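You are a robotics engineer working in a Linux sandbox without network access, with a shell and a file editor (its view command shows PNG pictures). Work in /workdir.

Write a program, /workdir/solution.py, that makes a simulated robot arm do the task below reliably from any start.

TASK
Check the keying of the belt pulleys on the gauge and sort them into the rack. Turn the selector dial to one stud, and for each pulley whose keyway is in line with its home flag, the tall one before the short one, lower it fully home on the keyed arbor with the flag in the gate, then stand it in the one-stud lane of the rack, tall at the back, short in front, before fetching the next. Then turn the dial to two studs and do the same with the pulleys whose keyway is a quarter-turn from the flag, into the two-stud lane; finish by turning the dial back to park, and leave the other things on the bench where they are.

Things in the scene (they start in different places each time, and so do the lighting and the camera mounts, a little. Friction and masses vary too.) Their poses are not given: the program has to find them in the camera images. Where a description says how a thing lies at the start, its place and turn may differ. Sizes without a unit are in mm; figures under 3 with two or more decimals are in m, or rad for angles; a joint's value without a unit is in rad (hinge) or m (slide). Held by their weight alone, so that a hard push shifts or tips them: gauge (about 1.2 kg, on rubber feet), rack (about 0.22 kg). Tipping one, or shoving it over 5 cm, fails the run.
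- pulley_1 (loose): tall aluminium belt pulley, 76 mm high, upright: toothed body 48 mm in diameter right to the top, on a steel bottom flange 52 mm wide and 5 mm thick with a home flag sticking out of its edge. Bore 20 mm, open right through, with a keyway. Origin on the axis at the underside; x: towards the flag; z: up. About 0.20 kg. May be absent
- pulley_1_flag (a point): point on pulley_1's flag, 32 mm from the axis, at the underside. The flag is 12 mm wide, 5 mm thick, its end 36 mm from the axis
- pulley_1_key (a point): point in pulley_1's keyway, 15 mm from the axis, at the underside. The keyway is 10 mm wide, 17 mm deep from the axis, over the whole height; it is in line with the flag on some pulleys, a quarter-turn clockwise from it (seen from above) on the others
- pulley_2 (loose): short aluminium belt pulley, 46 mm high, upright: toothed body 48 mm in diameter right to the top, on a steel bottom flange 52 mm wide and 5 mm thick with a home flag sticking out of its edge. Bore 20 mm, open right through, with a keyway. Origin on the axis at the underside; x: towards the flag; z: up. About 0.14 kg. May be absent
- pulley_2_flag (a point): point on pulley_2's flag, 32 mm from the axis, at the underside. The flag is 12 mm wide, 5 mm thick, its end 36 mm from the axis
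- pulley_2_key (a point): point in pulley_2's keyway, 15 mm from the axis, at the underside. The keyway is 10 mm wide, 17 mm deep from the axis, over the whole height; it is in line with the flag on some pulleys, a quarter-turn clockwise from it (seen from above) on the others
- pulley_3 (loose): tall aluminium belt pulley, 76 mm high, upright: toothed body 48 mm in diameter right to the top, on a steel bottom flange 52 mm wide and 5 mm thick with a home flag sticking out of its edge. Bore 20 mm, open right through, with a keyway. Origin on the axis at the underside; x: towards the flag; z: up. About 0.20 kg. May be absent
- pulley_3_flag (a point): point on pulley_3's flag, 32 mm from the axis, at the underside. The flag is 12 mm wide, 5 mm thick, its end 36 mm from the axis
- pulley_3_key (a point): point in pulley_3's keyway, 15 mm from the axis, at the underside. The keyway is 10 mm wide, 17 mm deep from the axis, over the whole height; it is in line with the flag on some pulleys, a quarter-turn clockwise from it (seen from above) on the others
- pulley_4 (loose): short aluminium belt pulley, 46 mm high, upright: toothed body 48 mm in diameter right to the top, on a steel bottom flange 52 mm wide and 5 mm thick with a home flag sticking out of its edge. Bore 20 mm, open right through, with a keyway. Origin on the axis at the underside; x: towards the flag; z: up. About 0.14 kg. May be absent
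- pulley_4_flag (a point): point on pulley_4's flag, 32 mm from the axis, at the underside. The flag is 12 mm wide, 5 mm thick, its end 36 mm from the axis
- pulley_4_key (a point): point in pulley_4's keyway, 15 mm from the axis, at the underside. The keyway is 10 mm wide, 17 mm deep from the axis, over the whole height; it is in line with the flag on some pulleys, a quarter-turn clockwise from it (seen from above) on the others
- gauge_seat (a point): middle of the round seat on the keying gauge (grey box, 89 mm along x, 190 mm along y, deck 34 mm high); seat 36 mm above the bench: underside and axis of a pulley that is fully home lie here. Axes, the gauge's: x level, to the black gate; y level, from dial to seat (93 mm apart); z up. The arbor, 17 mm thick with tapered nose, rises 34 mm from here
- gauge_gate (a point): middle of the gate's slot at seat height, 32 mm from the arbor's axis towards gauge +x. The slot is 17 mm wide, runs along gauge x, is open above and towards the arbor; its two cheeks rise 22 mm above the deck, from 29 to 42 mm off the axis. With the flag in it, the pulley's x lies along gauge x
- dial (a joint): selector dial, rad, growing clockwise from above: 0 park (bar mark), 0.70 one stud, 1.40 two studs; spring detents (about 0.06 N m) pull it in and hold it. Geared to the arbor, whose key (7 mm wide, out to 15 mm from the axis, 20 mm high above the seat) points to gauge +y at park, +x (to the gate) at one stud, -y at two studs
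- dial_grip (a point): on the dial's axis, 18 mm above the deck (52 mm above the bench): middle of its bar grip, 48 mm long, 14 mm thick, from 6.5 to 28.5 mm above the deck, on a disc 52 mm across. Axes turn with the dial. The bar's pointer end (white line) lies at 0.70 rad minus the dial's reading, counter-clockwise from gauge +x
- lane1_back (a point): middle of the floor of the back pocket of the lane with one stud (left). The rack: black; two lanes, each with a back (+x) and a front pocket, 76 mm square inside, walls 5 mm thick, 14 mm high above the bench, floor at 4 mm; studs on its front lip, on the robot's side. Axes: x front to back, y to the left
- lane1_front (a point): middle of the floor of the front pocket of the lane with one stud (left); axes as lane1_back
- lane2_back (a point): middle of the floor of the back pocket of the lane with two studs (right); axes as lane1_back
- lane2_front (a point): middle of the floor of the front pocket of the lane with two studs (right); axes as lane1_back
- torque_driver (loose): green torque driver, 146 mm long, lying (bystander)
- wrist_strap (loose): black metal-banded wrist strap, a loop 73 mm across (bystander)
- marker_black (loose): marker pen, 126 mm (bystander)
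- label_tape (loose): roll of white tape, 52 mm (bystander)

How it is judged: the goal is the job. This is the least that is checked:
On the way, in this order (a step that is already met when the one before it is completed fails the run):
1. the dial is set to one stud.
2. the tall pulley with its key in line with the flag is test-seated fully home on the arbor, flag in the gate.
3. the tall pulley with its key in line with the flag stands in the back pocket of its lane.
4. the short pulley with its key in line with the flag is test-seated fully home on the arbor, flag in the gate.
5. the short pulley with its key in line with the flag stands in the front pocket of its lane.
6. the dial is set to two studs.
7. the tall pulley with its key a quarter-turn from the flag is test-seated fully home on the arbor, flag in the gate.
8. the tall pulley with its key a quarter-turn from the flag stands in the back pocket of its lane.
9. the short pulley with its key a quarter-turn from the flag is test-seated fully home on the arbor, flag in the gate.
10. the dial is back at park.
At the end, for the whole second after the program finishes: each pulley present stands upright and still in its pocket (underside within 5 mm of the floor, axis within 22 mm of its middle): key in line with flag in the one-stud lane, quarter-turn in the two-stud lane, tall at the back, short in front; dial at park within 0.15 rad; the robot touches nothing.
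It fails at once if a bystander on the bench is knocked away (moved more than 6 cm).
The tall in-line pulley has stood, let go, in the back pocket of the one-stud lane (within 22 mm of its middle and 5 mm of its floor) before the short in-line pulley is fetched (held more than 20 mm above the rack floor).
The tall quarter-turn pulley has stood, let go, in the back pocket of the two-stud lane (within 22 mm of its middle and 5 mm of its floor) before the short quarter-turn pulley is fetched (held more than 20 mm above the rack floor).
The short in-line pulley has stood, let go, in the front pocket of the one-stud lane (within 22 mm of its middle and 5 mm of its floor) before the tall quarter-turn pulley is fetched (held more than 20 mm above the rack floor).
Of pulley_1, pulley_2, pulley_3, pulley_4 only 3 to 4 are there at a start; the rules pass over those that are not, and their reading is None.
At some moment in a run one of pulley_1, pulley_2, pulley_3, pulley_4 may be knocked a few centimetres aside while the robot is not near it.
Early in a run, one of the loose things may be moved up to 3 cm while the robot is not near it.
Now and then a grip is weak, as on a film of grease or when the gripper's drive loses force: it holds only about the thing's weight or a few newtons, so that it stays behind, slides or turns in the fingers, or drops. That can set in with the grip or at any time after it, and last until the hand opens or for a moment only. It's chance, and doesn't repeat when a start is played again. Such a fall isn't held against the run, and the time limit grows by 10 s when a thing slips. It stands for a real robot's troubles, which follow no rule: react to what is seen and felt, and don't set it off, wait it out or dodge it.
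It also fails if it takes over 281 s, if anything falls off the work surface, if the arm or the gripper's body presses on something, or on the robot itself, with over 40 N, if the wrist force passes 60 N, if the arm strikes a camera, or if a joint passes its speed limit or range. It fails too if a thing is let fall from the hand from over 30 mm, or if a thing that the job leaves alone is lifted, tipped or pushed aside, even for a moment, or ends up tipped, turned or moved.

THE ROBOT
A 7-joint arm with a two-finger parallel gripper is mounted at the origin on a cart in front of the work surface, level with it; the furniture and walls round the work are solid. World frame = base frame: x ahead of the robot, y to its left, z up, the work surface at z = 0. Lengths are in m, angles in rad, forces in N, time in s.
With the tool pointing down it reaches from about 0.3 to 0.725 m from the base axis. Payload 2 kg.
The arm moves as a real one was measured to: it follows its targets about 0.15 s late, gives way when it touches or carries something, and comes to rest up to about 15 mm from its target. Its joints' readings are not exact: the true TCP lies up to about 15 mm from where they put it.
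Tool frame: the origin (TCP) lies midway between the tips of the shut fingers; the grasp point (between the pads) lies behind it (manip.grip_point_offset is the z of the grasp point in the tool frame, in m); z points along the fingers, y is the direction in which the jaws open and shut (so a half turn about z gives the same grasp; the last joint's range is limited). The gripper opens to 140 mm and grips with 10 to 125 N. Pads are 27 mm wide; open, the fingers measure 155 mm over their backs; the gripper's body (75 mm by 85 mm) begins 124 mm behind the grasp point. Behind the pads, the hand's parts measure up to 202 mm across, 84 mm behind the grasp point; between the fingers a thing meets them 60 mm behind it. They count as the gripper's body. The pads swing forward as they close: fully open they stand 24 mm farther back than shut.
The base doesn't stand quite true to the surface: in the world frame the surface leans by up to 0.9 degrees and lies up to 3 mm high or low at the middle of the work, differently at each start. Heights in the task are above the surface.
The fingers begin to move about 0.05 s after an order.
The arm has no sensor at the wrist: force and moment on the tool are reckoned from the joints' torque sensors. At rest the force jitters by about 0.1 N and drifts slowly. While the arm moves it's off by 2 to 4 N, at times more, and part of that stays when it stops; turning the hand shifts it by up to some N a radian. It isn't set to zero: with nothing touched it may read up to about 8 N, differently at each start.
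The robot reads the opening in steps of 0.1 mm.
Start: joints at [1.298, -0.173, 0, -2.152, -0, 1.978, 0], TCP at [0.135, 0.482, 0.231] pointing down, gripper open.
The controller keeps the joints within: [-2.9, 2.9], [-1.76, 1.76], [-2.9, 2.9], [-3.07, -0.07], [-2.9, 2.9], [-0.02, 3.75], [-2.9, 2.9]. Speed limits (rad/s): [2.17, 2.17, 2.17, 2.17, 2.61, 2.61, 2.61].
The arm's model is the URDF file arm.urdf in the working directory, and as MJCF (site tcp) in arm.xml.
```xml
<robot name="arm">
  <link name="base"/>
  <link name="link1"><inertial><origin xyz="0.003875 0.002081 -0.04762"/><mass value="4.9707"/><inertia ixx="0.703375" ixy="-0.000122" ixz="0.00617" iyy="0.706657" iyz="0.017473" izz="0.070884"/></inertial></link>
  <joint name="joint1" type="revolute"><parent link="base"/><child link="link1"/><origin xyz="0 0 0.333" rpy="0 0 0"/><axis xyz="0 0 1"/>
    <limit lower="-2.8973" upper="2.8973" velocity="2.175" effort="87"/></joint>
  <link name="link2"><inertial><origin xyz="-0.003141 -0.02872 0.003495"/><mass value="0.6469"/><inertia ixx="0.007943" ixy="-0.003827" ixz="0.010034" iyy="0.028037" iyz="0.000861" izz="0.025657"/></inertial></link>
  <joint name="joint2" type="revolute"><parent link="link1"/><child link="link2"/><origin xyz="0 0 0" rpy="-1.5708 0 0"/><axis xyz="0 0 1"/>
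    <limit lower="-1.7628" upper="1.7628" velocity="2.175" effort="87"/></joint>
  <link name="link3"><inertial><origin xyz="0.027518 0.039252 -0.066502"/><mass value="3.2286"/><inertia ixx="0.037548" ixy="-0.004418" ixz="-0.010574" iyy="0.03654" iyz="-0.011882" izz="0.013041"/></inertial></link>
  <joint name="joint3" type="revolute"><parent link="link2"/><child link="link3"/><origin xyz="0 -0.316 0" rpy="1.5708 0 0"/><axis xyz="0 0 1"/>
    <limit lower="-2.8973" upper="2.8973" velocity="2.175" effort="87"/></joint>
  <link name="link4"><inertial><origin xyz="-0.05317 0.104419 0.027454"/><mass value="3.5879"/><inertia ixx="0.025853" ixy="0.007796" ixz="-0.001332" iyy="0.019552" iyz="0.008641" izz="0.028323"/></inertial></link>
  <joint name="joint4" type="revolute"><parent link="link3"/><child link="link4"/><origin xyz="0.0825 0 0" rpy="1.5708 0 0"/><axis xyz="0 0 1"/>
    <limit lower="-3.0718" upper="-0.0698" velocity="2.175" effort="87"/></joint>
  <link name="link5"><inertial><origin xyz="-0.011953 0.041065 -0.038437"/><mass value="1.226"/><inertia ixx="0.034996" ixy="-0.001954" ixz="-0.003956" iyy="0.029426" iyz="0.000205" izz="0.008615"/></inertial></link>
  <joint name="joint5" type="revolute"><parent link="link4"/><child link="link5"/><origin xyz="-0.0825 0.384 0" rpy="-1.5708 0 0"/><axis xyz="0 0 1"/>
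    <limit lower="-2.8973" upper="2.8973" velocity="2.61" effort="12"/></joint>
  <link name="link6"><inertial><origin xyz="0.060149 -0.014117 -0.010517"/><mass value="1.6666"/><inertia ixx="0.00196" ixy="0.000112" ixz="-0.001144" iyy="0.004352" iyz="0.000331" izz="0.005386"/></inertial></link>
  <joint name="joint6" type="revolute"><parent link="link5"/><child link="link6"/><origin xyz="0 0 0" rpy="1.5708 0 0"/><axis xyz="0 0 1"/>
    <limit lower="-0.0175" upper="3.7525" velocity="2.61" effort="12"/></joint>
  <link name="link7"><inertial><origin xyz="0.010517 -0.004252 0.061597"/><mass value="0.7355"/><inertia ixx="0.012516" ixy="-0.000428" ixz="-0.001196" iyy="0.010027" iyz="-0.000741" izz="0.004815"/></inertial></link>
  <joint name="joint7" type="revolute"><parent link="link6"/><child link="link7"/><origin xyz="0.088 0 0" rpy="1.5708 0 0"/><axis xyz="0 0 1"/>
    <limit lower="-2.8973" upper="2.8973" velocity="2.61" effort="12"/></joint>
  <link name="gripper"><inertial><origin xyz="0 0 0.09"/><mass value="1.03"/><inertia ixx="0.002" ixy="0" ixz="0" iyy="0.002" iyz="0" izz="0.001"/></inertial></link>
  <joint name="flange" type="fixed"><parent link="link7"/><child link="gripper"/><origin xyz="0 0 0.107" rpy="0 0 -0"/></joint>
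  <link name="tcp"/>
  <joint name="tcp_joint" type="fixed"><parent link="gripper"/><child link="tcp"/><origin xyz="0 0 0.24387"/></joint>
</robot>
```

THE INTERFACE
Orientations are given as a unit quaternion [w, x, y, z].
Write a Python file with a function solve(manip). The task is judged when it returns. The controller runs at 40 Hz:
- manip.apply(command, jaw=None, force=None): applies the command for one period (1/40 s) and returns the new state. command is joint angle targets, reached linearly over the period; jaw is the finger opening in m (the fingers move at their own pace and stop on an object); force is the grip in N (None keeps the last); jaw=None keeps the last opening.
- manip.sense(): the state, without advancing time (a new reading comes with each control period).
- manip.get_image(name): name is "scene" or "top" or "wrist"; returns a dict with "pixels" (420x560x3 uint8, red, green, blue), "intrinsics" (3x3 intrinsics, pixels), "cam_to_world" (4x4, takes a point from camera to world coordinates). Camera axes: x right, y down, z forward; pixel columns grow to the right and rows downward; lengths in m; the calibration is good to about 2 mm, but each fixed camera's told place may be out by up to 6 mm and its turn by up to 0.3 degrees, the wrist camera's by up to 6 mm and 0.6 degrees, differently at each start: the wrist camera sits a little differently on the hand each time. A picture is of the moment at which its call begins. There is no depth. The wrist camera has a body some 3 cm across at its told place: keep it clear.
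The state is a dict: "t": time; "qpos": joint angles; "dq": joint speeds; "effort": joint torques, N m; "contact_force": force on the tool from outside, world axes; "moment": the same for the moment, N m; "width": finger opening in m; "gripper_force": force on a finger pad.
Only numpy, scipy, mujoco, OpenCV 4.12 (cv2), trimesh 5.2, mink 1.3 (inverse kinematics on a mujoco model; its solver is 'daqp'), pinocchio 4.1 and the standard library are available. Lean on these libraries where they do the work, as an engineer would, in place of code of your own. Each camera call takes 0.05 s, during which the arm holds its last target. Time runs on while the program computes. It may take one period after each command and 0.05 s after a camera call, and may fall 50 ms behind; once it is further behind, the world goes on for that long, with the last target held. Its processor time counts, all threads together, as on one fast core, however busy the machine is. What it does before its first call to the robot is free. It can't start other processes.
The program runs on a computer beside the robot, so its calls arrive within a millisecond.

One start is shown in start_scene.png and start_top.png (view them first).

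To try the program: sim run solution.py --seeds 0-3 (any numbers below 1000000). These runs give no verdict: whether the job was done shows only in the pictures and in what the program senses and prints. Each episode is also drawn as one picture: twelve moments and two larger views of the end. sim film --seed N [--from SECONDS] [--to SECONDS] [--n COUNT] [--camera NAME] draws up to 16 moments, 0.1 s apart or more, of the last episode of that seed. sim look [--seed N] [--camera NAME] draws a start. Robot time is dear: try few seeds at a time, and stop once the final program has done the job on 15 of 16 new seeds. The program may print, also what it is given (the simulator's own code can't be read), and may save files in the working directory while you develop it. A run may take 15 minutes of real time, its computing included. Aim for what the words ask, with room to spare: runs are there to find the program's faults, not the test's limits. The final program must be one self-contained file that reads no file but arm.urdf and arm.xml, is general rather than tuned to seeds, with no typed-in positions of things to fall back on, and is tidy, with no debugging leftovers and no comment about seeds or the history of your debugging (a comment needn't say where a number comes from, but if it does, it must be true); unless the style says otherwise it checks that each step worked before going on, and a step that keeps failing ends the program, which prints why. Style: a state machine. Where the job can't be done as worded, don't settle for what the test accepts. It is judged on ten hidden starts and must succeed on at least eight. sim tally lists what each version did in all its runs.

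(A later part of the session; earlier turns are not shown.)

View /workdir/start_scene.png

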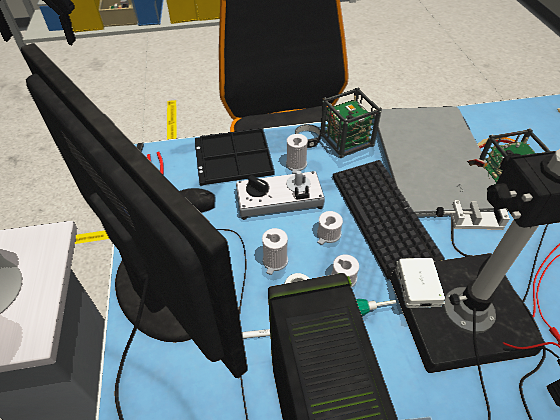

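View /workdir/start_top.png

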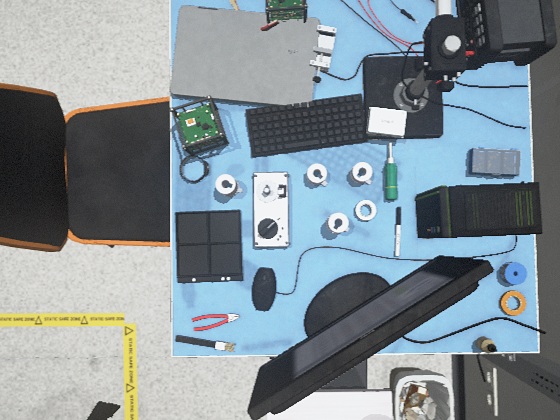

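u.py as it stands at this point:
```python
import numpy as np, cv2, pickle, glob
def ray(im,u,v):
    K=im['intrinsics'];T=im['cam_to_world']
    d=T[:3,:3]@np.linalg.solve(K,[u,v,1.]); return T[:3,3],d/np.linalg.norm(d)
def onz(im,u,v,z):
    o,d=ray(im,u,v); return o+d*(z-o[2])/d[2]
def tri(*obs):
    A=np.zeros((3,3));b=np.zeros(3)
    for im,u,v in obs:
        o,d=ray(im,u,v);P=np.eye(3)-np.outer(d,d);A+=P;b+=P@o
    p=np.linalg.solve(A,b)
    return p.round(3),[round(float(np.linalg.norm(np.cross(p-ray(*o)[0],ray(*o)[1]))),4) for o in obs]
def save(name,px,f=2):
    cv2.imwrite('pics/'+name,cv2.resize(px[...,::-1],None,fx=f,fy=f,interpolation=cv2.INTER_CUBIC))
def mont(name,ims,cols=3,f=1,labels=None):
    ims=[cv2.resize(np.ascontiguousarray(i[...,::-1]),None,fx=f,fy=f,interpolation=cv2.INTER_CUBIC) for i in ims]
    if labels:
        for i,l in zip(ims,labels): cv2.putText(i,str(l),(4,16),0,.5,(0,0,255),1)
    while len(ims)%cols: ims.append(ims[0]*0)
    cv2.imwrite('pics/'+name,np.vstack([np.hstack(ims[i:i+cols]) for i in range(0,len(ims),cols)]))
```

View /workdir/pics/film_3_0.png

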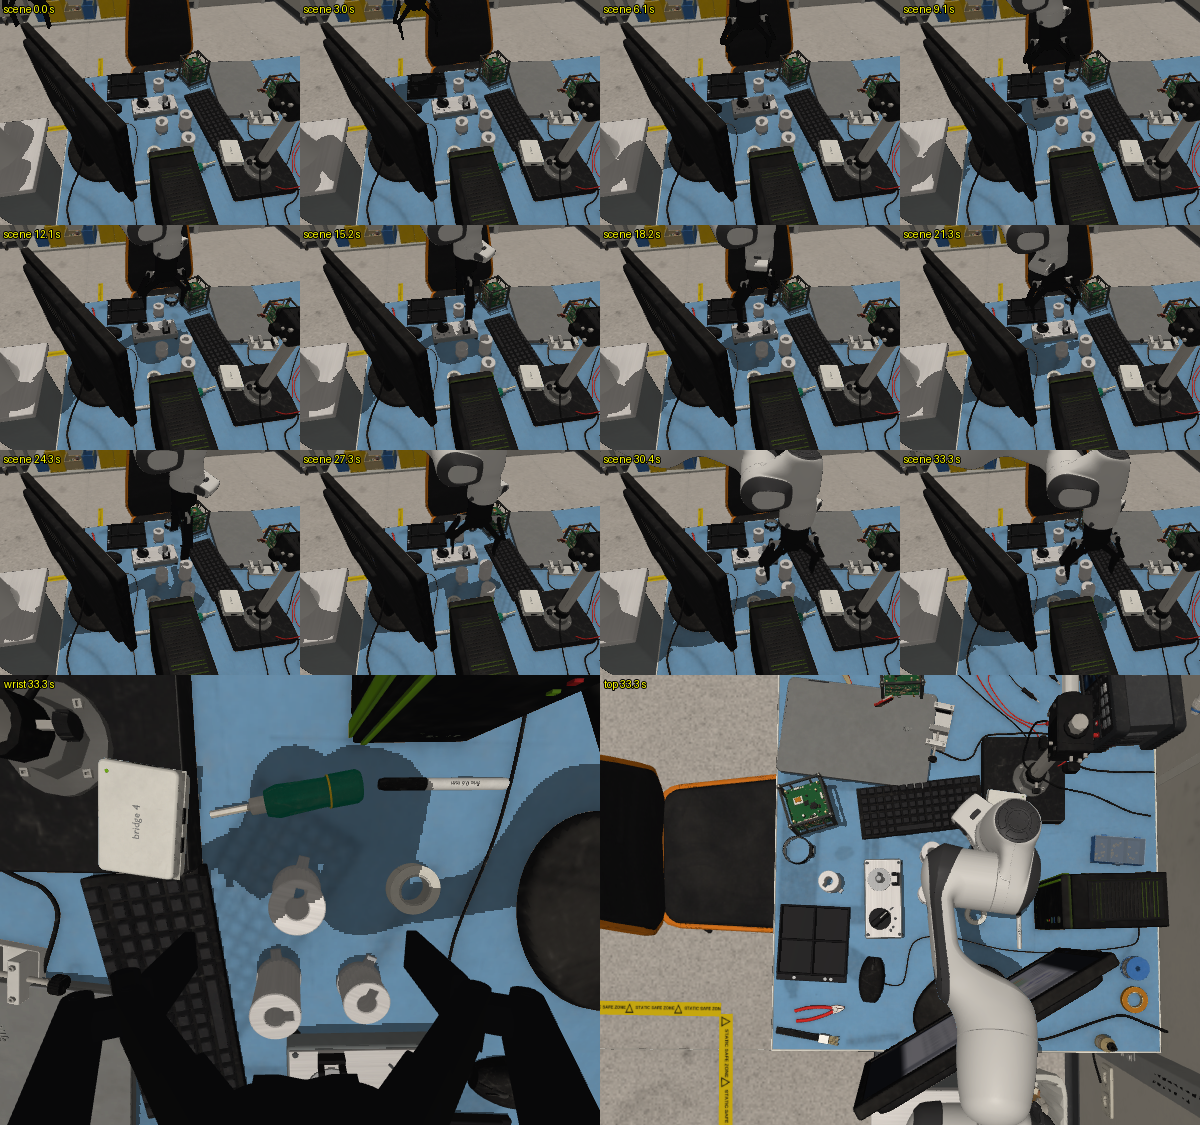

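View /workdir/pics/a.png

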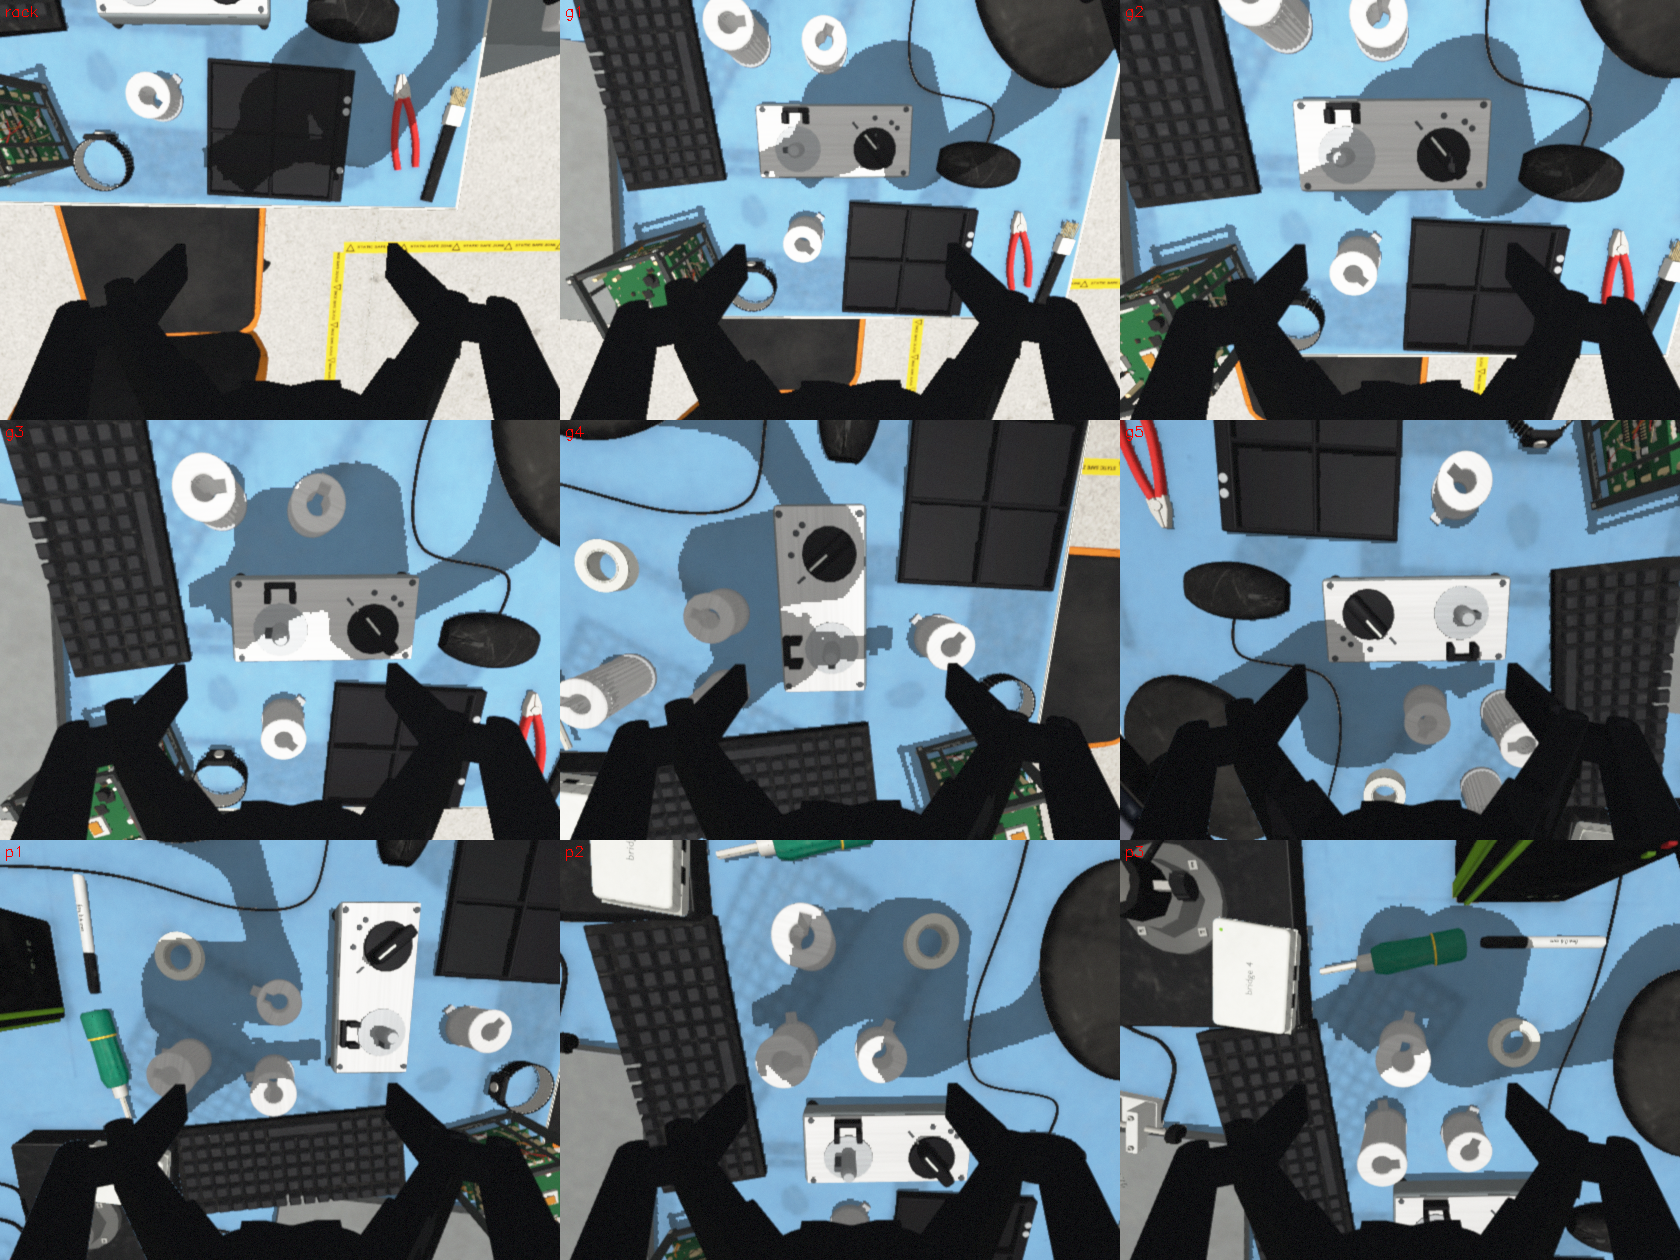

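```bash
cd /workdir; python -c "
from u import *
d=pickle.load(open('d/p1.pk','rb'))
w={i['name']:i for i in d['ims'] if i['cam']=='wrist'}
mont('a.png',[w['g3']['pixels'][20:260,160:430],w['p3']['pixels'][140:380,200:470],w['p2']['pixels'][50:290,170:440],w['g5']['pixels'][120:360,190:460]],2,3)
np.set_printoptions(linewidth=200,suppress=True,precision=1)
L=d['log']
for l in L[290:480:2]: print('%.2f'%l['t'],l['tag'],(l['ref']-l['qpos'])*1e3,(l['cmd']-l['qpos'])*1e3,l['contact_force'])
"
```

View /workdir/pics/a.png

```text
7.47 hold [ 6.5 -1.5 -6.7 -2.3 -0.   3.2  3.4] [  9.2   9.7 -10.6  26.3  -0.1 -29.2  -4.8] [ 0.5  3.9 -4.9]
7.58 move [ 6.6 -0.3 -6.7 -6.3  0.   8.5  3.3] [  9.2  11.  -10.7  22.3  -0.  -23.9  -4.8] [ 0.6  4.1 -4.7]
7.62 move [  6.5   3.4  -6.7 -16.9   0.   22.8   3.4] [  9.2  14.6 -10.7  11.6  -0.   -9.7  -4.8] [ 0.6  4.2 -5. ]
7.67 move [  6.5   9.   -6.7 -31.9  -0.   43.7   3.3] [  9.2  20.2 -10.7  -3.4  -0.1  11.2  -4.8] [ 0.4  4.3 -4.1]
7.72 move [  6.5  15.2  -6.7 -49.2  -0.   68.8   3.4] [  9.2  26.4 -10.7 -20.6  -0.1  36.4  -4.8] [ 0.7  3.8 -4.1]
7.78 move [  6.5  20.4  -6.7 -65.1  -0.   95.9   3.4] [  9.2  31.7 -10.7 -36.5  -0.1  63.4  -4.8] [ 0.9  4.6 -1.1]
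7.83 move [  6.5  24.   -6.7 -75.9  -0.  120.4   3.4] [  9.2  35.3 -10.6 -47.3  -0.1  88.   -4.7] [-1.2  2.6 -0.8]
7.88 move [  6.6  24.8  -6.7 -79.3   0.  132.8   3.3] [  9.3  36.  -10.7 -50.7  -0.1 100.4  -4.8] [-0.3  2.3 -0.8]
7.92 move [  6.6  21.4  -6.7 -75.9  -0.  131.7   3.4] [  9.2  32.7 -10.7 -47.3  -0.1  99.3  -4.8] [-0.1  0.1 -4.9]
7.97 move [  6.5  13.3  -6.7 -67.8  -0.  119.5   3.4] [  9.2  24.6 -10.7 -39.2  -0.1  87.1  -4.8] [ 0.5  1.9 -3.3]
8.03 move [  6.6   0.4  -6.7 -56.8   0.   98.6   3.4] [  9.2  11.6 -10.6 -28.3  -0.   66.2  -4.8] [-0.2  3.3 -5.1]
8.07 hold [  6.5 -14.   -6.7 -46.9   0.   76.3   3.4] [  9.2  -2.7 -10.6 -18.3  -0.1  43.9  -4.8] [ 1.2  3.9 -6.7]
8.12 hold [  6.5 -25.4  -6.7 -41.5  -0.   60.4   3.4] [  9.2 -14.2 -10.7 -12.9  -0.1  28.   -4.8] [-0.7  3.3 -6. ]
8.18 hold [  6.5 -32.4  -6.7 -40.4  -0.   52.2   3.4] [  9.2 -21.2 -10.6 -11.8  -0.1  19.8  -4.8] [ 0.1  2.3 -6.1]
8.22 hold [  6.5 -33.9  -6.7 -40.5  -0.   48.8   3.3] [  9.2 -22.7 -10.6 -11.9  -0.1  16.4  -4.8] [-1.7  1.8 -3.4]
8.28 hold [  6.5 -32.2  -6.7 -40.5   0.   47.9   3.3] [  9.2 -20.9 -10.6 -11.9  -0.   15.5  -4.8] [-0.5  2.3 -2.6]
8.32 hold [  6.5 -29.4  -6.7 -40.5   0.   47.9   3.3] [  9.2 -18.1 -10.7 -11.9  -0.1  15.5  -4.8] [-0.5  0.4 -1.5]
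8.38 hold [  6.5 -26.6  -6.7 -40.5   0.   47.9   3.3] [  9.2 -15.4 -10.7 -11.9  -0.1  15.5  -4.8] [-0.9  1.5 -3.9]
8.43 hold [  6.5 -24.5  -6.7 -40.5  -0.   47.9   3.4] [  9.2 -13.3 -10.7 -11.9  -0.1  15.5  -4.8] [-0.7  2.3 -3.1]
8.47 hold [  6.5 -23.4  -6.7 -40.6  -0.   47.9   3.4] [  9.2 -12.2 -10.7 -12.   -0.1  15.5  -4.8] [ 1.   2.  -3.4]
8.53 hold [  6.5 -23.2  -6.7 -40.5   0.   47.9   3.4] [  9.2 -11.9 -10.6 -11.9  -0.   15.5  -4.8] [ 1.   2.6 -3.7]
8.57 hold [  6.5 -23.2  -6.7 -40.5   0.   47.9   3.4] [  9.2 -11.9 -10.6 -11.9  -0.1  15.5  -4.8] [ 0.9  3.  -3.9]
8.62 int [  6.5 -23.2  -6.7 -40.5  -0.   47.9   3.4] [  9.7 -13.7 -11.2 -14.9  -0.1  19.1  -4.5] [ 0.5  2.5 -4.5]
8.68 int [  6.5 -23.2  -6.7 -40.5  -0.   47.9   3.4] [ 10.7 -17.2 -12.1 -21.   -0.1  26.3  -4. ] [ 0.5  2.6 -4.1]
8.72 int [  6.5 -23.2  -6.6 -40.5  -0.   47.9   3.4] [ 11.7 -20.6 -13.1 -27.1  -0.1  33.5  -3.5] [ 0.5  2.7 -4.3]
8.78 int [  6.5 -23.2  -6.7 -40.5  -0.   47.8   3.4] [ 12.6 -24.2 -14.2 -33.2  -0.1  40.5  -3. ] [ 0.9  2.6 -4.2]
8.82 int [  6.5 -23.2  -6.7 -40.3  -0.   46.6   3.4] [ 13.6 -27.6 -15.2 -39.1  -0.1  46.5  -2.5] [ 0.1  3.2 -4.4]
8.88 int [  6.6 -23.2  -6.7 -39.7  -0.   43.7   3.4] [ 14.6 -31.1 -16.2 -44.5  -0.1  50.5  -2. ] [ 0.1  3.4 -4.2]
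8.93 int [  6.5 -22.9  -6.7 -38.   -0.   39.2   3.4] [ 15.6 -34.2 -17.2 -48.7  -0.1  52.3  -1.5] [ 0.5  2.4 -2.9]
8.97 int [  6.6 -22.   -6.6 -35.1  -0.   33.7   3.4] [ 16.6 -36.8 -18.1 -51.4  -0.1  52.5  -1. ] [ 0.   0.2 -3.1]
9.03 int [  6.5 -20.4  -6.6 -31.1  -0.   27.7   3.4] [ 17.5 -38.4 -19.  -52.5  -0.1  51.4  -0.5] [-2.   0.5 -4.1]
9.07 int [  6.6 -18.1  -6.4 -26.4  -0.   22.    3.4] [ 18.5 -39.1 -19.8 -52.3  -0.1  49.6   0. ] [-1.7  0.3 -3.9]
9.12 int [  6.5 -15.3  -6.2 -21.3  -0.   16.5   3.4] [ 19.5 -38.9 -20.6 -50.9  -0.1  47.2   0.5] [-1.3  1.5 -3.7]
9.18 int [  6.5 -12.   -6.1 -16.1  -0.   11.8   3.4] [ 20.5 -37.7 -21.4 -48.8  -0.1  44.8   1.1] [-0.4  2.4 -3. ]
9.22 int [  6.3  -8.5  -5.8 -11.1  -0.    7.8   3.4] [ 21.3 -35.9 -22.  -46.   -0.1  42.4   1.5] [-1.4  1.5 -2.3]
9.28 int [ 5.9 -4.9 -5.2 -6.5 -0.   4.5  3.4] [ 21.7 -33.5 -22.3 -42.9  -0.1  40.2   2.1] [-0.6  2.6 -1.2]
9.32 int [ 5.2 -1.7 -4.5 -2.4 -0.   1.8  3.3] [ 21.9 -30.8 -22.3 -39.6  -0.1  38.1   2.5] [ 0.3  2.9 -2.6]
9.38 int [ 4.3  1.2 -3.7  1.1  0.  -0.2  3.4] [ 21.8 -28.1 -22.2 -36.4  -0.1  36.2   3.1] [ 1.4  3.1 -3.8]
9.43 int [ 3.4  3.5 -2.9  3.9 -0.  -1.8  3.4] [ 21.5 -25.5 -21.9 -33.3  -0.1  34.5   3.6] [-0.8  1.9 -4.5]
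9.47 int [ 2.5  5.2 -2.1  5.9  0.  -3.   3.3] [ 21.  -23.3 -21.5 -30.6  -0.1  33.    4.1] [ 0.7  1.4 -4.5]
9.53 int [ 1.6  6.2 -1.4  7.3 -0.  -3.9  3.4] [ 20.5 -21.4 -21.1 -28.2  -0.1  31.6   4.6] [ 1.   1.6 -4.9]
9.57 int [ 0.9  6.5 -0.8  8.  -0.  -4.4  3.4] [ 20.  -20.1 -20.7 -26.4  -0.1  30.5   5.1] [ 0.   1.7 -4.5]
9.62 hold [ 0.3  6.5 -0.3  8.3 -0.  -4.8  3.4] [ 19.5 -19.7 -20.2 -25.5  -0.1  29.8   5.3] [ 0.4  1.7 -4.4]
9.68 hold [-0.1  6.5  0.1  8.5  0.  -4.9  3.4] [ 19.1 -19.7 -19.8 -25.3  -0.1  29.7   5.4] [-0.2  0.4 -4. ]
9.72 hold [-0.3  6.5  0.4  8.5 -0.  -4.9  3.4] [ 18.9 -19.7 -19.5 -25.3  -0.1  29.7   5.4] [ 0.2  0.4 -4.4]
9.78 hold [-0.5  6.5  0.6  8.6  0.  -4.9  3.4] [ 18.7 -19.7 -19.4 -25.2  -0.1  29.7   5.3] [ 0.   0.2 -4.1]
9.88 move [-1.4  7.2  0.7  9.6 -0.  -5.3  2.5] [ 17.8 -18.9 -19.2 -24.2  -0.1  29.3   4.5] [ 0.3  0.4 -3.7]
9.93 move [-7.7 12.5  0.7 17.4 -0.  -7.8 -3.8] [ 11.5 -13.7 -19.2 -16.4  -0.1  26.8  -1.8] [ 0.5  0.2 -3.3]
9.97 move [-18.8  22.    1.   31.5  -0.  -12.5 -14.9] [  0.4  -4.2 -19.   -2.3  -0.1  22.1 -12.9] [-0.3  0.  -3.2]
10.03 move [-33.   34.8   2.5  50.7  -0.  -19.4 -29.2] [-13.8   8.6 -17.4  16.9  -0.1  15.2 -27.2] [-2.   3.5 -5. ]
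10.07 move [-48.8  49.9   6.9  73.3  -0.  -28.6 -45. ] [-29.6  23.7 -13.1  39.5  -0.1   6.  -43.1] [-0.1  5.5 -4.5]
10.12 move [-62.4  65.9  13.1  97.    0.  -38.8 -58.6] [-43.2  39.7  -6.9  63.2  -0.1  -4.2 -56.6] [ 1.   6.7 -3.8]
10.18 move [-69.7  80.1  18.7 116.9  -0.  -47.3 -64.8] [-50.5  53.9  -1.3  83.1  -0.1 -12.8 -62.8] [-1.2  2.  -5.3]
10.22 move [-69.2  89.4  22.8 128.5  -0.  -54.4 -63.5] [-50.1  63.2   2.9  94.7  -0.1 -19.9 -61.5] [-0.6  2.7 -4.4]
10.28 move [-61.3  91.2  25.4 129.3  -0.  -59.5 -55.7] [-42.1  65.    5.5  95.5  -0.1 -25.  -53.7] [ 0.3  1.  -3.7]
10.32 move [-47.   84.1  26.4 117.9  -0.  -61.5 -42.4] [-27.8  57.9   6.5  84.1  -0.1 -26.9 -40.4] [ 0.2  3.1 -2. ]
10.38 hold [-31.4  71.6  26.4 100.4   0.  -61.5 -28.3] [-12.3  45.4   6.5  66.6  -0.1 -26.9 -26.3] [ 1.4  2.9 -3.8]
10.43 hold [-20.6  59.2  26.4  84.9  -0.  -61.5 -18.3] [ -1.4  33.    6.5  51.1  -0.1 -26.9 -16.3] [ 1.9  0.9 -2.8]
10.47 hold [-15.5  48.7  26.4  73.3  -0.  -61.5 -13.2] [  3.7  22.5   6.5  39.5  -0.1 -26.9 -11.3] [ 2.2  2.1 -3.7]
10.53 hold [-15.   40.9  25.8  65.8   0.  -61.5 -12.4] [  4.2  14.7   5.9  32.   -0.1 -26.9 -10.5] [-0.8  0.5 -3.9]
10.57 hold [-15.1  35.9  22.7  61.6   0.  -61.5 -12.5] [  4.1   9.7   2.8  27.8  -0.1 -26.9 -10.5] [ 0.7  2.1 -3.6]
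10.62 hold [-15.9  33.5  19.9  59.5  -0.  -61.5 -12.5] [  3.2   7.3  -0.1  25.6  -0.1 -26.9 -10.5] [ 0.5  2.4 -2.9]
10.68 hold [-17.3  32.9  18.3  58.7  -0.  -61.4 -12.4] [  1.9   6.7  -1.6  24.9  -0.1 -26.9 -10.5] [ 0.2  2.4 -4. ]
10.72 hold [-18.4  32.9  18.   57.9  -0.  -61.4 -12.4] [  0.8   6.8  -1.9  24.1  -0.1 -26.9 -10.5] [-0.2  3.  -1.8]
10.78 hold [-18.6  32.9  18.1  57.2   0.  -61.5 -12.4] [  0.6   6.8  -1.9  23.3  -0.1 -26.9 -10.4] [-1.   2.8 -2.3]
10.82 hold [-18.5  33.   18.   56.6   0.  -61.4 -12.4] [  0.7   6.8  -1.9  22.8  -0.1 -26.9 -10.4] [-0.5  2.2 -1.8]
10.88 hold [-18.5  33.   18.   56.4   0.  -61.5 -12.4] [  0.7   6.8  -1.9  22.6  -0.1 -26.9 -10.5] [-0.9  3.  -1.9]
10.93 int [-18.5  33.   18.1  56.4  -0.  -61.5 -12.4] [ -0.7   9.2  -0.5  26.8  -0.1 -31.5 -11.4] [-1.   3.2 -2.7]
10.97 int [-18.5  32.9  18.   56.4   0.  -61.5 -12.4] [ -3.5  14.2   2.1  35.2  -0.1 -40.7 -13.3] [-0.3  2.7 -2.9]
11.03 int [-18.5  32.9  18.1  56.3  -0.  -61.4 -12.5] [ -6.3  19.1   4.9  43.6  -0.1 -49.9 -15.2] [-0.5  3.  -3.2]
11.07 int [-18.5  32.9  18.   55.9  -0.  -61.  -12.4] [ -9.1  24.    7.6  51.7  -0.1 -58.7 -17. ] [-1.   2.5 -3.8]
11.12 int [-18.5  32.3  18.   54.   -0.  -57.8 -12.4] [-11.8  28.3  10.2  58.1  -0.1 -64.5 -18.8] [-1.1  2.  -4. ]
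11.18 int [-18.5  30.8  18.   50.3  -0.  -52.1 -12.4] [-14.5  31.6  12.9  62.3  -0.1 -67.3 -20.7] [-1.1  1.7 -4.3]
11.22 int [-18.4  28.4  18.   44.9  -0.  -44.9 -12.3] [-17.2  33.7  15.7  64.3  -0.1 -67.7 -22.5] [-0.8  1.9 -4.7]
11.28 int [-18.2  24.9  18.   38.5   0.  -37.1 -11.7] [-19.8  34.4  18.3  64.4  -0.1 -66.3 -23.6] [-2.7  1.7 -5. ]
11.32 int [-17.8  20.9  17.9  31.5   0.  -29.4 -10.4] [-22.1  34.   21.   62.9  -0.1 -63.9 -24.1] [-1.7  1.4 -5.5]
11.38 int [-16.6  16.3  17.2  24.3  -0.  -22.3  -8.8] [-23.6  32.4  22.9  60.2  -0.1 -60.9 -24. ] [-1.2  2.2 -3.6]
11.43 int [-14.7  11.6  15.5  17.4   0.  -16.   -7.2] [-24.1  29.9  23.7  56.7  -0.1 -57.7 -23.6] [ 0.3  2.3 -4.8]
11.47 int [-12.3   7.   13.4  11.1  -0.  -10.5  -5.4] [-23.8  26.9  23.8  52.7  -0.1 -54.5 -22.9] [ 0.1  2.7 -5.4]
11.53 int [-9.7  2.9 10.9  5.4  0.  -6.  -3.9] [-22.9  23.6  23.3  48.5  -0.1 -51.3 -22.1] [ 0.1  3.4 -3.5]
11.57 int [-7.1 -0.7  8.4  0.7  0.  -2.3 -2.4] [-21.7  20.3  22.3  44.4  -0.1 -48.4 -21.2] [ 1.1  3.2 -4. ]
11.62 int [-4.7 -3.6  6.  -3.3 -0.   0.6 -1.3] [-20.3  17.3  21.1  40.4  -0.1 -45.6 -20.3] [-0.3  3.2 -3. ]
11.68 int [-2.7 -5.6  3.9 -6.2 -0.   2.9 -0.3] [-18.9  14.6  19.8  36.9  -0.1 -43.2 -19.5] [ 0.1  2.1 -3.6]
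11.72 int [-1.1 -6.8  2.1 -8.2  0.   4.6  0.4] [-17.6  12.6  18.5  33.8  -0.1 -41.  -18.9] [ 1.4  2.5 -3.4]
11.78 int [ 0.1 -7.2  0.6 -9.4 -0.   5.7  0.8] [-16.5  11.1  17.3  31.3  -0.1 -39.2 -18.4] [ 1.1  2.4 -3.6]
11.82 int [  1.   -7.2  -0.4 -10.   -0.    6.5   1.1] [-15.6  10.   16.3  29.3  -0.1 -37.5 -17.9] [ 1.5  2.5 -3.8]
11.88 int [  1.5  -7.2  -1.2 -10.4  -0.    6.8   1.2] [-15.    8.9  15.5  27.4  -0.1 -36.2 -17.7] [ 1.6  2.3 -4.4]
11.93 hold [  1.7  -7.2  -1.6 -10.6  -0.    6.8   1.1] [-14.7   8.4  14.9  26.4  -0.1 -35.7 -17.7] [ 2.2  2.6 -3.9]
11.97 hold [  1.7  -7.2  -1.9 -10.6   0.    6.8   1.2] [-14.6   8.3  14.7  26.4  -0.1 -35.7 -17.6] [ 2.2  2.2 -4.6]
12.03 hold [  1.7  -7.3  -2.  -10.6   0.    6.8   1.1] [-14.6   8.3  14.6  26.4  -0.1 -35.7 -17.6] [ 1.8  1.6 -4.8]
12.07 hold [  1.7  -7.3  -2.  -10.6  -0.    6.8   1.2] [-14.6   8.3  14.5  26.4  -0.1 -35.7 -17.6] [ 1.9  2.1 -4.8]
12.18 move [  1.7  -7.2  -2.  -10.6  -0.    6.8   1.6] [-14.6   8.3  14.5  26.4  -0.1 -35.7 -17.1] [ 1.9  1.8 -5. ]
12.22 move [  1.7  -7.2  -2.  -10.6  -0.    6.8   5.3] [-14.6   8.4  14.5  26.4  -0.1 -35.7 -13.5] [ 1.8  2.2 -4.9]
12.28 move [  1.7  -7.2  -2.  -10.6   0.    6.8  12.5] [-14.6   8.4  14.6  26.4  -0.1 -35.7  -6.2] [ 1.6  2.1 -4.9]
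12.32 move [  1.8  -7.2  -2.  -10.6  -0.    6.8  23.2] [-14.5   8.4  14.5  26.5  -0.1 -35.7   4.4] [ 1.4  2.7 -4.7]
```

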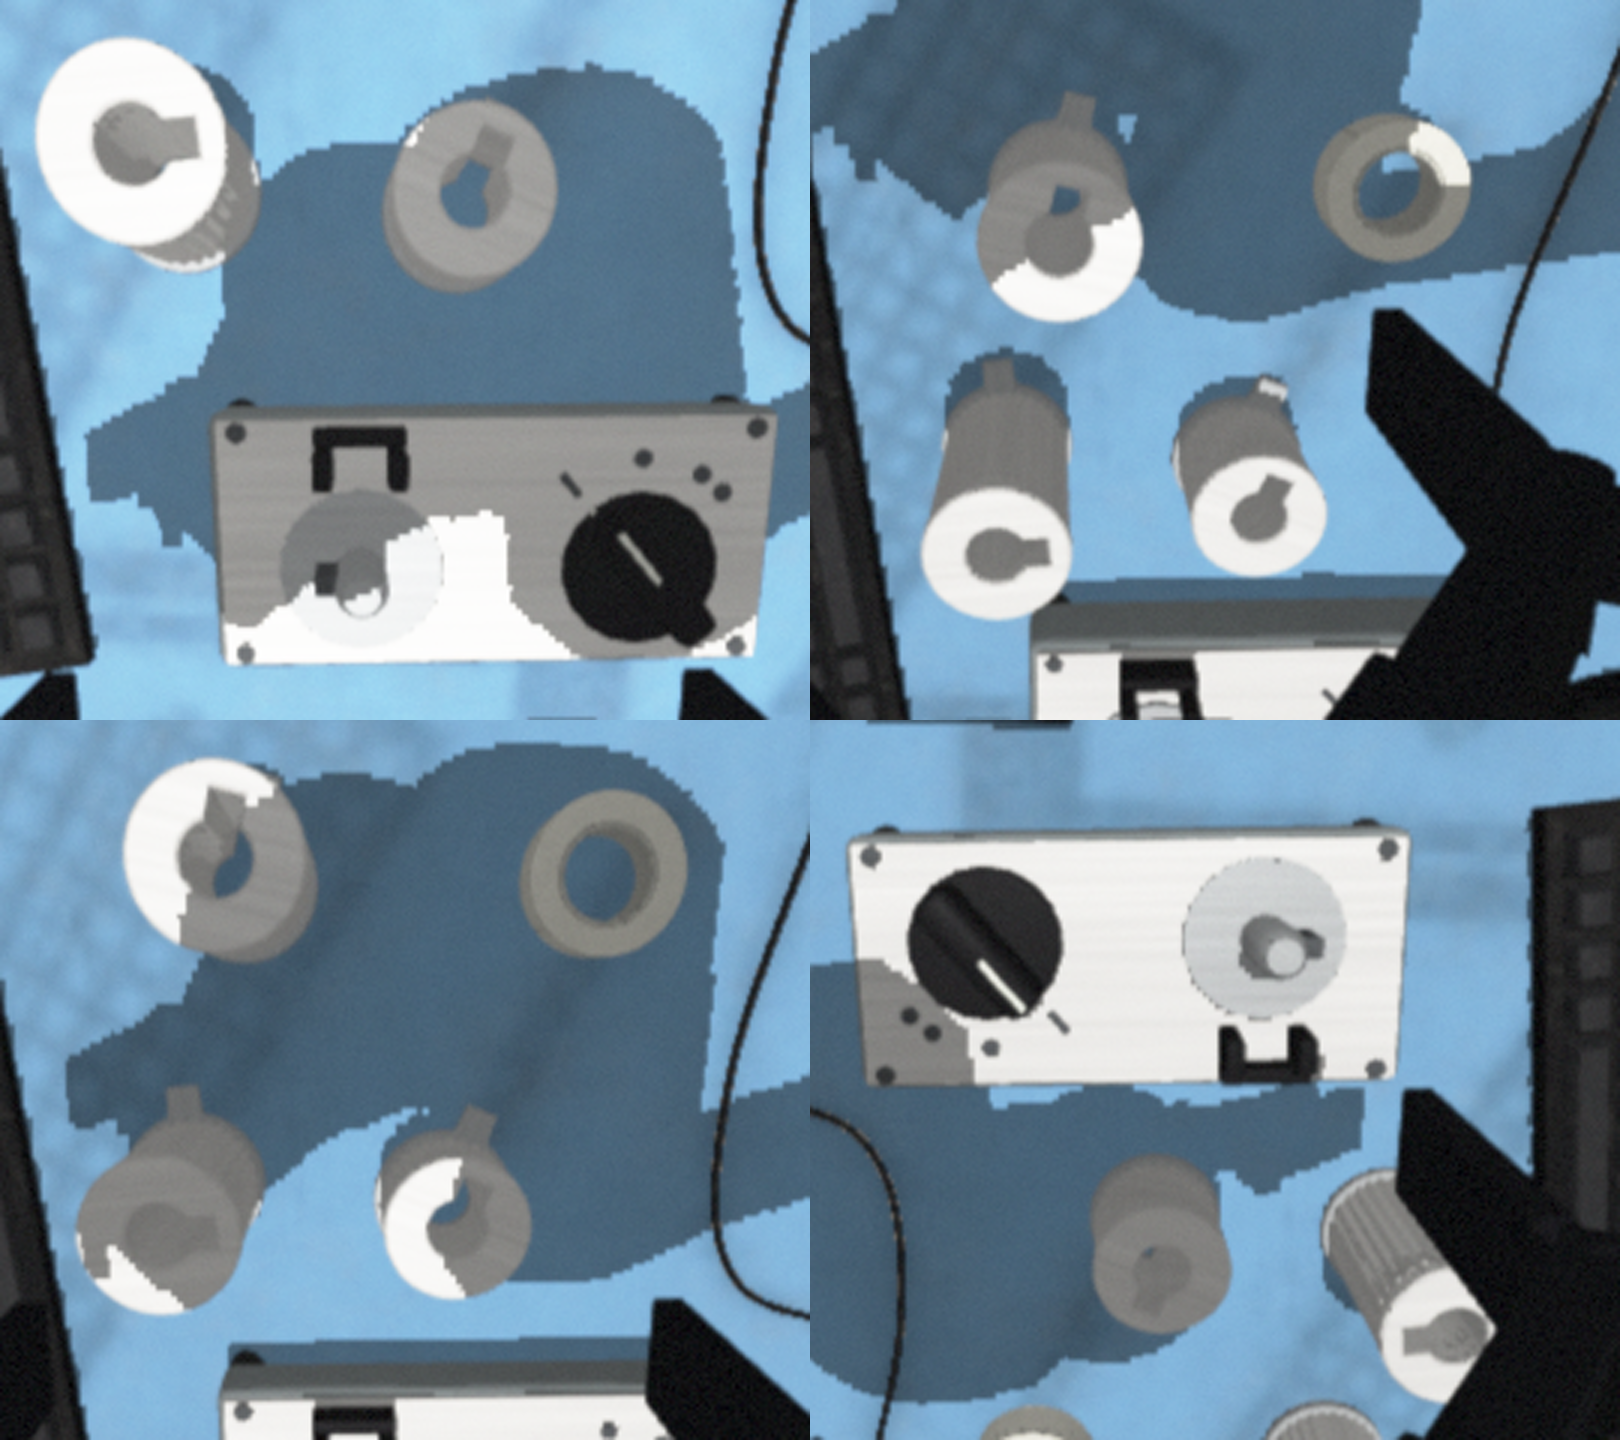

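```bash
cd /workdir; cat > sysid.py <<'E'
import numpy as np, pickle, mujoco
from scipy.optimize import least_squares
from scipy.signal import savgol_filter
np.set_printoptions(linewidth=200,suppress=True,precision=3)
L=pickle.load(open('d/p1.pk','rb'))['log']
t=np.array([l['t'] for l in L]);q=np.array([l['qpos'] for l in L]);c=np.array([l['cmd'] for l in L]);dq=np.array([l['dq'] for l in L]);ef=np.array([l['effort'] for l in L])
print(np.unique(np.diff(t).round(4),return_counts=True))
m=mujoco.MjModel.from_xml_path('arm.xml');d=mujoco.MjData(m)
v=savgol_filter(q,7,3,1,.025,axis=0);a=savgol_filter(q,7,3,2,.025,axis=0)
ok=np.ones(len(t),bool)
for i in np.nonzero(np.diff(t)>.026)[0]: ok[max(i-3,0):i+5]=False
J=[];ID=[];G=[]
for i in range(len(t)):
    d.qpos[:]=q[i];d.qvel[:]=0;mujoco.mj_forward(m,d);g=d.qfrc_bias.copy();G.append(g)
    d.qvel[:]=v[i];mujoco.mj_forward(m,d);r=np.zeros(7);mujoco.mj_mulM(m,d,r,a[i]);ID.append(r+d.qfrc_bias-g)
    jp=np.zeros((3,7));jr=np.zeros((3,7));mujoco.mj_jac(m,d,jp,jr,d.xpos[-1],m.nbody-1);J.append(np.vstack([jp,jr]))
J=np.array(J);ID=np.array(ID)
def res(x,full=False):
    dl=x[0];cc=np.array([np.interp(t-dl,t,c[:,j]) for j in range(7)]).T
    Kq=np.array([40,30,50,25,35,25,10.]);Kx=np.repeat(x[1:3],3);Dx=np.repeat(x[3:5],3)
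    e=cc-q
    tau=Kq*e-x[5:12]*v+np.einsum('nij,ni->nj',J,Kx*np.einsum('nij,nj->ni',J,e)-Dx*np.einsum('nij,nj->ni',J,v))
    r=tau-ID-x[12:19]*np.sign(v)-x[19:26]
    w=(abs(v)>.02)&ok[:,None]
    return (r,tau) if full else r[w]
x0=np.r_[.01,400,15,37,2,4,6,5,5,3,2,1,np.ones(7)*.5,np.zeros(7)]
s=least_squares(res,x0,loss='soft_l1',f_scale=.2);x=s.x
print(x[:5],x[5:12],x[12:19],x[19:],np.std(s.fun),sep='\n')
r,tau=res(x,True)
for j in range(7):
    w=(abs(v[:,j])>.02)&ok; print(j,w.sum(),r[w,j].std() if w.any() else 0)
    sl=(abs(v[:,j])>.003)&(abs(v[:,j])<.02)&ok
    print('   slow+',np.median((tau-ID)[sl&(v[:,j]>0),j]),'slow-',np.median((tau-ID)[sl&(v[:,j]<0),j]))
E
python sysid.py
```

```text
(array([0.025, 0.075]), array([1245,    8]))
[  0.069 693.944  13.041  32.717   1.726]
[  5.311   6.951   5.321   5.058 193.163   2.009   0.996]
[   0.826    1.26     0.66     0.99  -127.215    0.906    0.455]
[  0.032  -1.649  -0.2     1.036 -37.898   0.049   0.066]
0.08537314374213431
0 367 0.10560042235044369
   slow+ 0.8635877060087598 slow- -0.7655459381024752
1 475 0.12122857223951423
   slow+ -0.3477153301041509 slow- -2.9780374243684293
2 76 0.08501112299642871
   slow+ 0.5369409134821479 slow- -0.8794517413785692
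3 577 0.08123520731988305
   slow+ 2.0333693216666973 slow- 0.10478766615764656
4 0 0
   slow+ nan slow- nan
5 390 0.08712564882586002
   slow+ 0.980727162992393 slow- -0.8442606530419019
6 673 0.018167163920129552
   slow+ 0.5214618449009988 slow- -0.39142283580683773
numpy/_core/fromnumeric.py:3860: RuntimeWarning: Mean of empty slice.
  return _methods._mean(a, axis=axis, dtype=dtype,
numpy/_core/_methods.py:144: RuntimeWarning: invalid value encountered in scalar divide
  ret = ret.dtype.type(ret / rcount)
```

```bash
cd /workdir; python -c "
from u import *
d=pickle.load(open('d/p1.pk','rb'))
w={i['name']:i for i in d['ims'] if i['cam']=='wrist'}
im=w['g5']
for n,u,v in [('s',871,857),('s',1388,849),('s',885,1075),('s',1376,1068),('st',991,1048),('st',932,1032),('st',910,1015),('bar',1059,1022),('dial',985,942),('seat',1264,938)]:
    print(n,onz(im,(u-810)/3+190-.33,(v-720)/3+120-.33,.034).round(4))
px=w['p2']['pixels'].astype(float)
F=px[...,0]-1.35*(px[...,2]-px[...,0])
g=px.mean(2).astype(np.float32)
px=w['g3']['pixels'].astype(float);g=px.mean(2).astype(np.float32)
bg=cv2.morphologyEx(g,cv2.MORPH_CLOSE,cv2.getStructuringElement(cv2.MORPH_ELLIPSE,(11,11)))
o=[np.clip(F,0,255),255*(1-g/bg)]
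mont('a.png',[np.dstack([x]*3).astype(np.uint8) for x in o],2,1.5)
print(w['p2']['pixels'][100:103,330:340]); print(w['p2']['pixels'][240,262:275]);print(w['p2']['pixels'][95,205:218])
print([w['p2']['pixels'][a:a+8,b:b+8].reshape(-1,3).std(0) for a,b in [(160,330),(95,216),(20,320)]])
"
```

View /workdir/pics/a.png

```text
s [0.5236 0.1545 0.034 ]
s [0.6996 0.1564 0.034 ]
s [0.5237 0.0765 0.034 ]
s [0.7009 0.0783 0.034 ]
st [0.5623 0.0865 0.034 ]
st [0.5414 0.0926 0.034 ]
st [0.5339 0.0989 0.034 ]
bar [0.5868 0.096  0.034 ]
dial [0.5614 0.125  0.034 ]
seat [0.6586 0.126  0.034 ]
[[[ 73 101 122]
  [ 72  99 121]
  [ 74  99 120]
  [ 72  99 119]
  [ 69  98 119]
  [ 69  97 118]
  [ 69  95 118]
  [ 71  99 119]
  [ 72 100 121]
  [ 70  98 121]]

 [[ 72 100 120]
  [ 75 102 124]
  [ 73  99 120]
  [ 72  98 120]
  [ 72 100 121]
  [ 70  98 120]
  [ 71  99 119]
  [ 71  99 121]
  [ 72 100 121]
  [ 72  98 122]]

 [[ 75 101 123]
  [ 76 102 123]
  [ 69  95 117]
  [ 74 101 123]
  [ 72 100 120]
  [ 72  99 120]
  [ 74 101 123]
  [ 73 102 122]
  [ 72  99 120]
  [ 74 101 122]]]
[[135 185 223]
 [140 191 226]
 [138 191 226]
 [138 191 226]
 [137 190 225]
 [138 190 225]
 [137 188 224]
 [138 189 225]
 [138 187 223]
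 [140 189 225]
 [138 187 223]
 [139 189 224]
 [138 189 225]]
[[124 164 194]
 [128 166 199]
 [120 161 192]
 [123 163 195]
 [126 167 197]
 [146 175 201]
 [205 214 218]
 [241 240 239]
 [247 245 244]
 [247 247 245]
 [247 247 245]
 [247 247 245]
 [248 247 246]]
[array([2.90322423, 2.62681299, 2.41975714]), array([0.9518434 , 0.94256445, 1.03408701]), array([1.32287566, 1.32139841, 0.78995154])]
```

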